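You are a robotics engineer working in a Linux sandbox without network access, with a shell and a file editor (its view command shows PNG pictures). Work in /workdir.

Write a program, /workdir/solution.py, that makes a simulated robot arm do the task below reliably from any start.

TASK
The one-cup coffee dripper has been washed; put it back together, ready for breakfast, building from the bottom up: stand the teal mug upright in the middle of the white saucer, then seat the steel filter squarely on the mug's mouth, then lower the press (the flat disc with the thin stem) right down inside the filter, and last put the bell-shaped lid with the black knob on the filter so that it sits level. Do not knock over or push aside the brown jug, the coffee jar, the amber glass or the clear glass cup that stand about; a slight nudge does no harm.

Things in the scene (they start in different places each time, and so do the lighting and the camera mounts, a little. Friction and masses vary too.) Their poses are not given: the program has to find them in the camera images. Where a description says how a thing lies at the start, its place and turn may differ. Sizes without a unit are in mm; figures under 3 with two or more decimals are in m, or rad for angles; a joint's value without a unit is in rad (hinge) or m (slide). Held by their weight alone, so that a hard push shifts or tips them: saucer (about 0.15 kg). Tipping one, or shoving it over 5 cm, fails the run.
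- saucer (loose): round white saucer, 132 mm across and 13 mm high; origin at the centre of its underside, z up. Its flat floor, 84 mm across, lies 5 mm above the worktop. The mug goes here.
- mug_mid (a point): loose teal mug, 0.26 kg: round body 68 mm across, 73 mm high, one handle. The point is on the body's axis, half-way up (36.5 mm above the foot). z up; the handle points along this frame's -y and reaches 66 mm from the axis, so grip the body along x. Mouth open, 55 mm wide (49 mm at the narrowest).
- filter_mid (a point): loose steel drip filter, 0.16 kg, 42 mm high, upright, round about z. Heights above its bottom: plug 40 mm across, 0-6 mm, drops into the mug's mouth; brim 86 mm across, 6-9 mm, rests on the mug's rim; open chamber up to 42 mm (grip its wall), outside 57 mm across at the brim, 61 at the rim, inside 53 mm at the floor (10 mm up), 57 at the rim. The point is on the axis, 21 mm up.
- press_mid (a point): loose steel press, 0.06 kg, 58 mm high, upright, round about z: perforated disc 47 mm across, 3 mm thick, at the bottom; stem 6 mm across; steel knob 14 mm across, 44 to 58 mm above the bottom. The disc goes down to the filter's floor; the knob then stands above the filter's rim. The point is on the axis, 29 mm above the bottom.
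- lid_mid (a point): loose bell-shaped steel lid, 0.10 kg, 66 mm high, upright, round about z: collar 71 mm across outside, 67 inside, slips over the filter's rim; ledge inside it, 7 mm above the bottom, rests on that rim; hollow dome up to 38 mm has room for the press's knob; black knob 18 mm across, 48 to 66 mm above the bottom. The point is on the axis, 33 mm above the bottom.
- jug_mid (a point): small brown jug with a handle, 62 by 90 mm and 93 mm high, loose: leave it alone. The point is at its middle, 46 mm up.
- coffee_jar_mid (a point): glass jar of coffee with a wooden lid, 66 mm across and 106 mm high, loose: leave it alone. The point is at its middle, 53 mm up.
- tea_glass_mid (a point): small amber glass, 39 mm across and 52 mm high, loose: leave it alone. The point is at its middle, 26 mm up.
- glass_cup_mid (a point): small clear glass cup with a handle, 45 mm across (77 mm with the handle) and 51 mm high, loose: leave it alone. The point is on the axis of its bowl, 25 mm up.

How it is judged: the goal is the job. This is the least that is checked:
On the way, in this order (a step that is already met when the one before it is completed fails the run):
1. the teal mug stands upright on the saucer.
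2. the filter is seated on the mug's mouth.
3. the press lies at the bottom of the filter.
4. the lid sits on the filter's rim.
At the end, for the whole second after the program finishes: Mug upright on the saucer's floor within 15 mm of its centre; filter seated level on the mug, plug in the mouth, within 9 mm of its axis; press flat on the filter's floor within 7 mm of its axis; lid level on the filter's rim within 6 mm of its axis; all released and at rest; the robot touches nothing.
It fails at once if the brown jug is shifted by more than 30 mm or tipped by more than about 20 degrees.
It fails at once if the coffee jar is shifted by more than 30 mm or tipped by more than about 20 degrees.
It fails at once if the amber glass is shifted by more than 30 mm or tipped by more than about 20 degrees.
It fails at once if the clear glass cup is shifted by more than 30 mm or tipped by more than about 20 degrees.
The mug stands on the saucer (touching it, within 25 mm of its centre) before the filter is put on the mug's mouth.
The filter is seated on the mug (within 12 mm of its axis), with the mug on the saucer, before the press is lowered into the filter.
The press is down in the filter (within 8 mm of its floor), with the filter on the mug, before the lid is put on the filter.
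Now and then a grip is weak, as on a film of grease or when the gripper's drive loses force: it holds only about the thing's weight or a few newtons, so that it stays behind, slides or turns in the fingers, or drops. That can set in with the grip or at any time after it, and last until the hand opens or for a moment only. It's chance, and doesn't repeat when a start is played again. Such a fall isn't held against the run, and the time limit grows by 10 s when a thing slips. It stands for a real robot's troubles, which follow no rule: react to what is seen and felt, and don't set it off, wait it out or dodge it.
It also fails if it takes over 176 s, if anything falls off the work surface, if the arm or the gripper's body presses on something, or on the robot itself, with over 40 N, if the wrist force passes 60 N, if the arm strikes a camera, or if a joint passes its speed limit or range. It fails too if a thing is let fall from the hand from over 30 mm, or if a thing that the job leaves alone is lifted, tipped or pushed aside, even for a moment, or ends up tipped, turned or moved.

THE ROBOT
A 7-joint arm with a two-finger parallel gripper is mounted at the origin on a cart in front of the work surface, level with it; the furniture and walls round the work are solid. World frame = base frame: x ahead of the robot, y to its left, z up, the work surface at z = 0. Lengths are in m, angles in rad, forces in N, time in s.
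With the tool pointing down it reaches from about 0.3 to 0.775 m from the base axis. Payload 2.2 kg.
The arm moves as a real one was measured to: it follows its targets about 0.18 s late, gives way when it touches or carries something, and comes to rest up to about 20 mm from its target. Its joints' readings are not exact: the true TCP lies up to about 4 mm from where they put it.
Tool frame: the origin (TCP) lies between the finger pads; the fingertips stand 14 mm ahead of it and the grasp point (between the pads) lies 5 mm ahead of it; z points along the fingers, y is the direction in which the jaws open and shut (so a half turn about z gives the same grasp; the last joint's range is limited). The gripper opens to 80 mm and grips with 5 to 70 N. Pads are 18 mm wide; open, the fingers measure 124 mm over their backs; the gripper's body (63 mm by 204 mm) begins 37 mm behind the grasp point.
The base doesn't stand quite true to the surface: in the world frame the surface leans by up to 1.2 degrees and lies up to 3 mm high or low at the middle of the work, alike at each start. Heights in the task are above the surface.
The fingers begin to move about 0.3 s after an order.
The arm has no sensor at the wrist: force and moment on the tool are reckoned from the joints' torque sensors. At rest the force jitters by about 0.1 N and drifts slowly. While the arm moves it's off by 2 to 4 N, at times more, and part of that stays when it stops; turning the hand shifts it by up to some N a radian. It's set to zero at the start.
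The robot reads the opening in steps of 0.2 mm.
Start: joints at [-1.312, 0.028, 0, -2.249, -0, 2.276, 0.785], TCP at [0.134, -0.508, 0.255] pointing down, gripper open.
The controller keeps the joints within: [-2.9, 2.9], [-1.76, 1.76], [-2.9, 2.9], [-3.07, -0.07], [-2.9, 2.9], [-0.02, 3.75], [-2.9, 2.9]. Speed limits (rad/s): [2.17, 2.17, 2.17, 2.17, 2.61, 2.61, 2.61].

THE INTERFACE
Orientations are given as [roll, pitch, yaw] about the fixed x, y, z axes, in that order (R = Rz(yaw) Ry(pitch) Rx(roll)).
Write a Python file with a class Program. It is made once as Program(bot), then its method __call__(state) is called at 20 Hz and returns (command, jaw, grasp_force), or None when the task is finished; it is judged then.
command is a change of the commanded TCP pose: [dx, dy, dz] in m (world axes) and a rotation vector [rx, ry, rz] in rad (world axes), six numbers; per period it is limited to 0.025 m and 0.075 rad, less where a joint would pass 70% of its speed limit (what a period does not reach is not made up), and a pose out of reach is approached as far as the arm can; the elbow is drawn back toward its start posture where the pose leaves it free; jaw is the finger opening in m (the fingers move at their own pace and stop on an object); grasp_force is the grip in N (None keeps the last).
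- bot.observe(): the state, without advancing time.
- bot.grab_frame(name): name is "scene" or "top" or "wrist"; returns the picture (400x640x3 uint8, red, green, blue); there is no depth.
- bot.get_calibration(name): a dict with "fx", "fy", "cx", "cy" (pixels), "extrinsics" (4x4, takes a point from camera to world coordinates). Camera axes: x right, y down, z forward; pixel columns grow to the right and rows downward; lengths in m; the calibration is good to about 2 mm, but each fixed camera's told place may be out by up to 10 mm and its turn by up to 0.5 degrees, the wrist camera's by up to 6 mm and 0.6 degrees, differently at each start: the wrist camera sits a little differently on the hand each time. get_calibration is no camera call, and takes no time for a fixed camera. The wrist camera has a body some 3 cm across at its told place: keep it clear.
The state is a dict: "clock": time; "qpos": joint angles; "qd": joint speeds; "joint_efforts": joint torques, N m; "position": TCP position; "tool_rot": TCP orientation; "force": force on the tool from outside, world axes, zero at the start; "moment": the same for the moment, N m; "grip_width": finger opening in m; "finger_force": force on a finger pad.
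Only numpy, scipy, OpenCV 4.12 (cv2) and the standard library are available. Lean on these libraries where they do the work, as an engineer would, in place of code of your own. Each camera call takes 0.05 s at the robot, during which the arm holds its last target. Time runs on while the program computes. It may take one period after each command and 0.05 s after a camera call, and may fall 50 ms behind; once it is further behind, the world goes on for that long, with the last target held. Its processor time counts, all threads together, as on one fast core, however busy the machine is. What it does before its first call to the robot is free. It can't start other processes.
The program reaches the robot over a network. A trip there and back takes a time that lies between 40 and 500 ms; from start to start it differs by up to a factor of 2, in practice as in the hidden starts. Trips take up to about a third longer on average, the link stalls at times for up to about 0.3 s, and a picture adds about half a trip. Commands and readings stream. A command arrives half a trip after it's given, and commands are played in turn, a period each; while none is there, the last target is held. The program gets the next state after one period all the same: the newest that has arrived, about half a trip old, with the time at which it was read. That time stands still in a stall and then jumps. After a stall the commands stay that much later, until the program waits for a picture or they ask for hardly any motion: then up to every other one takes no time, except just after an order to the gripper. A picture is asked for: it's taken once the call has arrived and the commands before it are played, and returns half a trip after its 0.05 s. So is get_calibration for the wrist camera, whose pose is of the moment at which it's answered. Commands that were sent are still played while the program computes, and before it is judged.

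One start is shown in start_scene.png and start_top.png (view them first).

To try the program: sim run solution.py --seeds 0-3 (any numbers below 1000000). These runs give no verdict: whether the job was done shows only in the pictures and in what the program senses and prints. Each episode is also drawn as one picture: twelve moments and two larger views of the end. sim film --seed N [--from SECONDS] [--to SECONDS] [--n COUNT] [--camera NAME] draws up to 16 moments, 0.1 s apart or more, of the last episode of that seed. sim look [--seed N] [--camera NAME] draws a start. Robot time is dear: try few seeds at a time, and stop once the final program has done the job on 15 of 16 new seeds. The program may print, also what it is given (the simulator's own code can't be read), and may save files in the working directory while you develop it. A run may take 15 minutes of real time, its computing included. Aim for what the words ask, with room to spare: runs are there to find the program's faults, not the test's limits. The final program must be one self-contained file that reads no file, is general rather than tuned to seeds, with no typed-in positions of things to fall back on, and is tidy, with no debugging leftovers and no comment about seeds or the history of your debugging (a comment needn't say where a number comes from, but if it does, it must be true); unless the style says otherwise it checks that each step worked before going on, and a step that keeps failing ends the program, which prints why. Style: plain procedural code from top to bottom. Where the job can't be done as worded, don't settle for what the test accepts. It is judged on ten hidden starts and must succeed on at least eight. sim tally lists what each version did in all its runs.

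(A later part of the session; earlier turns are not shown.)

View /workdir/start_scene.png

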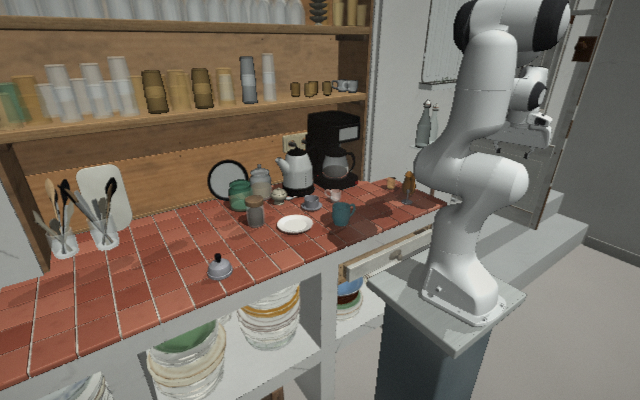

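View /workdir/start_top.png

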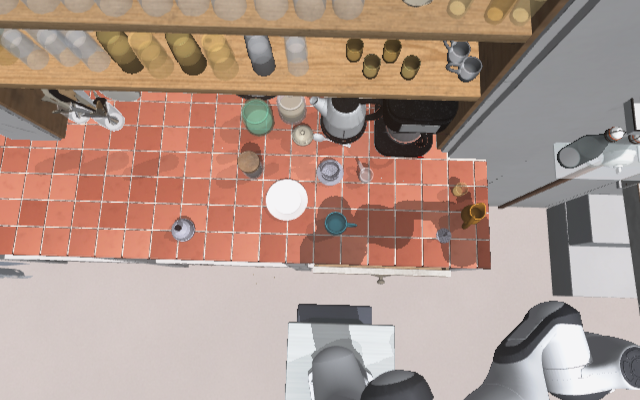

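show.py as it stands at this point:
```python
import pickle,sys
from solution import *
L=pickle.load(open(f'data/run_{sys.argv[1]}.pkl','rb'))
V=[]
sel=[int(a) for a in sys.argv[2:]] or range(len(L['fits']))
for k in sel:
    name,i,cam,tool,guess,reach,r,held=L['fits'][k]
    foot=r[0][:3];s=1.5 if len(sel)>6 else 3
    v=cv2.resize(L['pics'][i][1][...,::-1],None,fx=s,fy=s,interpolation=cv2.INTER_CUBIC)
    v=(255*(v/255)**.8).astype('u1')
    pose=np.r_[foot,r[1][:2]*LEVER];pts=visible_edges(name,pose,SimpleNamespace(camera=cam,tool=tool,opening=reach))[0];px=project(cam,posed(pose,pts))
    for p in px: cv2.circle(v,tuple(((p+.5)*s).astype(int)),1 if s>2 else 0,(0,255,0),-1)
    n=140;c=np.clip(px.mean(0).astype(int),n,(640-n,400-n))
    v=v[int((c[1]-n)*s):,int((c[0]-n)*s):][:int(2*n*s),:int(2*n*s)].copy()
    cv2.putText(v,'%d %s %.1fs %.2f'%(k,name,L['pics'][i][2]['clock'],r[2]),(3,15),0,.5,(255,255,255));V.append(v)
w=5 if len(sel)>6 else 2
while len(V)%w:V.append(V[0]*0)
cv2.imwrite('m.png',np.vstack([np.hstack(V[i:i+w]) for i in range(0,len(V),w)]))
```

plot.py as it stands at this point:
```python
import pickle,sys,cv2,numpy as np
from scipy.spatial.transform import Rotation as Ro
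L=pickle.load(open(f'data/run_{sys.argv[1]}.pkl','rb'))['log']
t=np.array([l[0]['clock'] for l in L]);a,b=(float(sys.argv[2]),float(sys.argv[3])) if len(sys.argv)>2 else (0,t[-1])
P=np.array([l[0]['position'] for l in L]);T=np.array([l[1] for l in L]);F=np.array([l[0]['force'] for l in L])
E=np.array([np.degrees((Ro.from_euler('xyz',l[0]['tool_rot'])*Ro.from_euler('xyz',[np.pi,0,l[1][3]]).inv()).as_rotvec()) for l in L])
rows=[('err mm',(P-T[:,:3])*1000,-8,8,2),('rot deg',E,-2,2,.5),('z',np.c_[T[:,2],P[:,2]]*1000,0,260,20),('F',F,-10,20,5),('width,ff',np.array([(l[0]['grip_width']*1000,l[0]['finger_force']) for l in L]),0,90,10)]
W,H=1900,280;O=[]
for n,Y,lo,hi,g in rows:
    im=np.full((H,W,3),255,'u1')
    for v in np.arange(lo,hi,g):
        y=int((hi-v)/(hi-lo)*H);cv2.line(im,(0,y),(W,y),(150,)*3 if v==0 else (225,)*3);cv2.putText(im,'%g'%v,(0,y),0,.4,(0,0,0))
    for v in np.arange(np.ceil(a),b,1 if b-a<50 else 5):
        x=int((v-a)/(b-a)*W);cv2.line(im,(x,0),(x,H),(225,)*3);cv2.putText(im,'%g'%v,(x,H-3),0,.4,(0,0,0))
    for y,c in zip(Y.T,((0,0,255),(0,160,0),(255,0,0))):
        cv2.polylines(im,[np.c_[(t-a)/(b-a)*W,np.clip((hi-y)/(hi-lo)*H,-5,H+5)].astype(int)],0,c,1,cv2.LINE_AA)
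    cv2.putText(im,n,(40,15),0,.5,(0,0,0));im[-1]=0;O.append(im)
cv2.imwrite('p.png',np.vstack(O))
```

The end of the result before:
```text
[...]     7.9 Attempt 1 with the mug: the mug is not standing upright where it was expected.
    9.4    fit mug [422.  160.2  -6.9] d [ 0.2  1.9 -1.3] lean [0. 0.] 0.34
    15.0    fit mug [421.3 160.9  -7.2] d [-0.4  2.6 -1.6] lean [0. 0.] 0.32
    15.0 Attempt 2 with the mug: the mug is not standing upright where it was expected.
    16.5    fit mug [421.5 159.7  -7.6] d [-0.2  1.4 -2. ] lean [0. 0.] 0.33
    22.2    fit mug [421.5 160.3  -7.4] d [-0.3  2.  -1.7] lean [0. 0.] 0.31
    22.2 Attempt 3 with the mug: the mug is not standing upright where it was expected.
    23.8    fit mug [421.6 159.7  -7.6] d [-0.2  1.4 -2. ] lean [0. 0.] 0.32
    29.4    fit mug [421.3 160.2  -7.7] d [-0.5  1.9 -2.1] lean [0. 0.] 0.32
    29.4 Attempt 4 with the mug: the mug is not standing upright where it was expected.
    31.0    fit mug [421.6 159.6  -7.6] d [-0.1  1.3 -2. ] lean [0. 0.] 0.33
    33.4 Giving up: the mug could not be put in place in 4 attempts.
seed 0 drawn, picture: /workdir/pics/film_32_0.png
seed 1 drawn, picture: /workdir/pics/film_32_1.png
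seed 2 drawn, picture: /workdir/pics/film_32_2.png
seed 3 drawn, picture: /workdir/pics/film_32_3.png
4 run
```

```bash
cd /workdir; python3 show.py 0 1 2; cp m.png a.png; python3 show.py 3 1 2;cp m.png b.png;  python3 show.py 1 2 3; python3 -c "
import cv2,numpy as np
cv2.imwrite('m.png',np.vstack([cv2.imread(f) for f in('a.png','b.png','m.png')]))"; python3 plot.py 2 30 72
```

View /workdir/m.png

View /workdir/p.png

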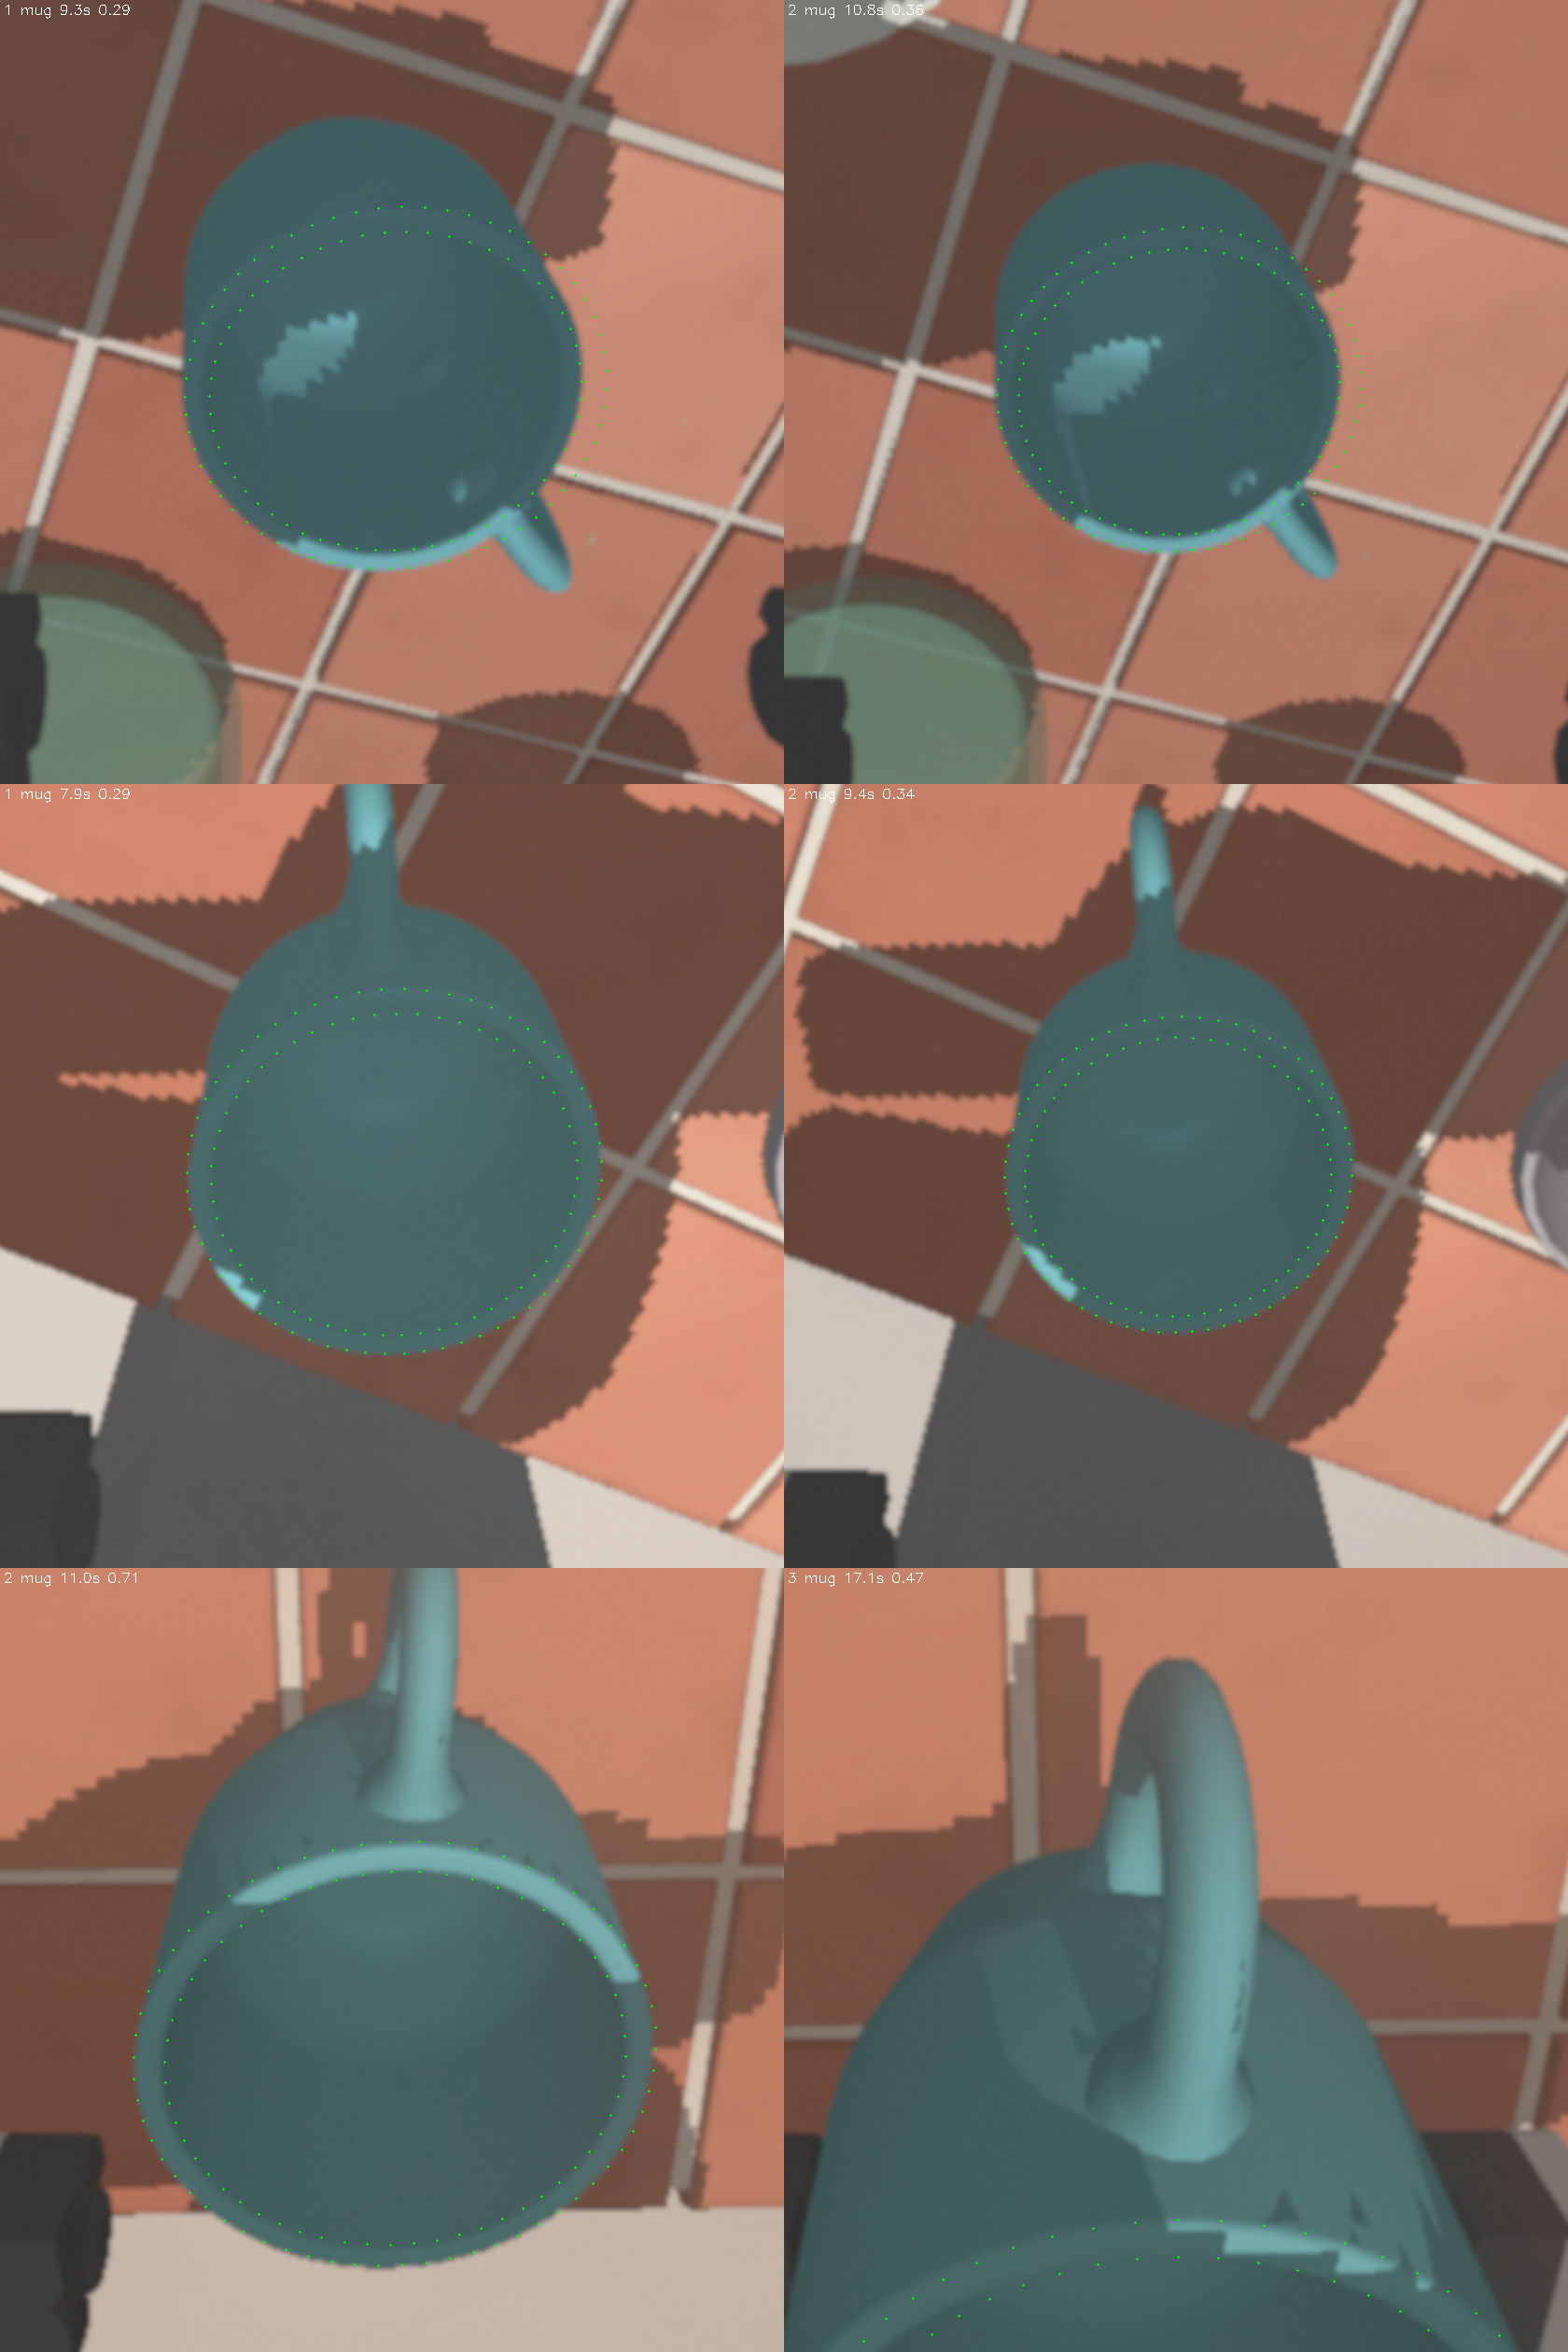

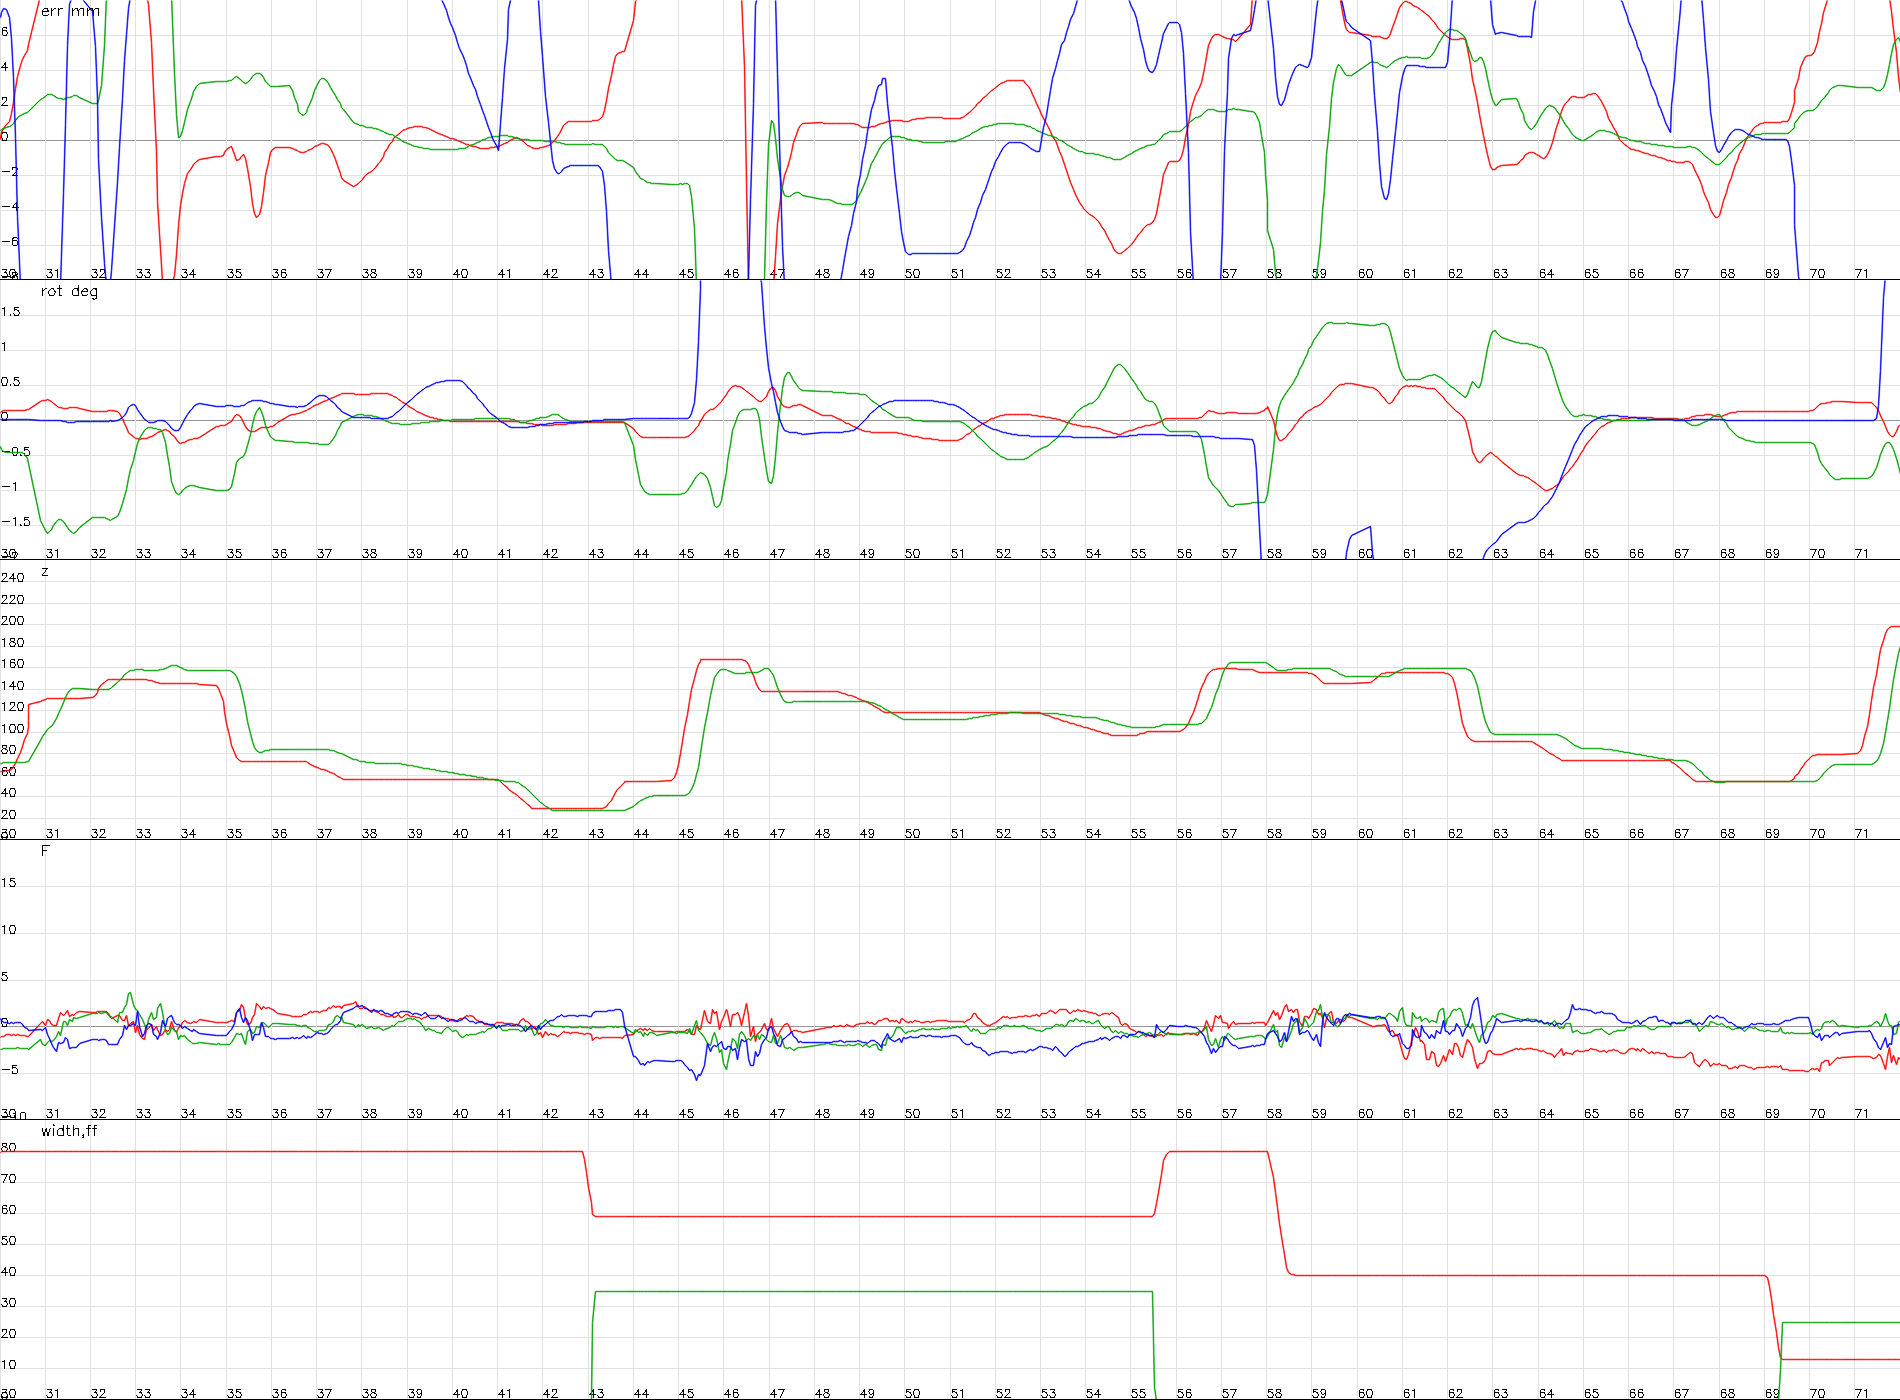

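```bash
cd /workdir; cat > kin.py <<'E'
import numpy as np,pickle
from scipy.spatial.transform import Rotation as Ro
DH=[(0,.333,0),(0,0,-np.pi/2),(0,.316,np.pi/2),(.0825,0,np.pi/2),(-.0825,.384,-np.pi/2),(0,0,np.pi/2),(.088,0,np.pi/2)]
def fk(q,L=.107+.1034):
    T=np.eye(4);Z=[];O=[]
    for (a,d,al),t in zip(DH,q):
        ca,sa,c,s=np.cos(al),np.sin(al),np.cos(t),np.sin(t)
        T=T@np.array([[c,-s,0,a],[s*ca,c*ca,-sa,-sa*d],[s*sa,c*sa,ca,ca*d],[0,0,0,1]]);Z.append(T[:3,2]);O.append(T[:3,3])
    c=np.sqrt(.5);T=T@np.array([[c,c,0,0],[-c,c,0,0],[0,0,1,L],[0,0,0,1]])
    Z=np.array(Z);return T,np.vstack([np.cross(Z,T[:3,3]-np.array(O)).T,Z.T])
def load(s):
    L=pickle.load(open(f'data/run_{s}.pkl','rb'))['log'][:-1]
    st=L[0][0];p=st['position']+[.0004,.0004,0];R=Ro.from_euler('xyz',st['tool_rot']);C=[]
    for l in L:
        p=p+l[2][0][:3];R=Ro.from_rotvec(l[2][0][3:])*R;C.append((p,R))
    return L,C
E
cat > t.py <<'E'
from kin import *
import cv2
np.set_printoptions(precision=4,suppress=True,linewidth=200)
L,C=load(2)
for i in(0,500,1000):print(fk(L[i][0]['qpos'])[0][:3,3]-L[i][0]['position'])
E=[];Q=[]
for i in range(len(L)):
    st=L[i][0];p,R=C[max(i-7,0)];T,J=fk(st['qpos'])
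    e=np.r_[p-st['position'],(R*Ro.from_euler('xyz',st['tool_rot']).inv()).as_rotvec()]
    E.append(np.linalg.pinv(J)@e);Q.append(st['qpos'])
E=np.array(E);Q=np.array(Q);V=np.gradient(Q,axis=0)*20
O=[];a,b=600,1500
for j in(0,1,3,4,5):
    im=np.full((300,1800,3),255,'u1');cv2.line(im,(0,150),(1800,150),(150,)*3)
    for k in(-20,-10,10,20):cv2.line(im,(0,150-k*6),(1800,150-k*6),(225,)*3)
    for y,c in((E[a:b,j]*6000,(0,0,255)),(np.clip(V[a:b,j]*1000,-140,140),(255,0,0)),(np.array([l[3] is not None for l in L[a:b]])*140.,(0,160,0))):
        cv2.polylines(im,[np.c_[np.arange(b-a)*2,150-y].astype(int)],0,c,1,cv2.LINE_AA)
    cv2.putText(im,'j%d err(red,10mrad/line) vel(blue)'%(j+1),(5,15),0,.5,(0,0,0));im[-1]=0;O.append(im)
cv2.imwrite('p.png',np.vstack(O))
E
python3 t.py
```

View /workdir/p.png

```text
[-0.      0.     -0.0048]
[-0.     -0.     -0.0048]
[-0.     -0.     -0.0048]
```

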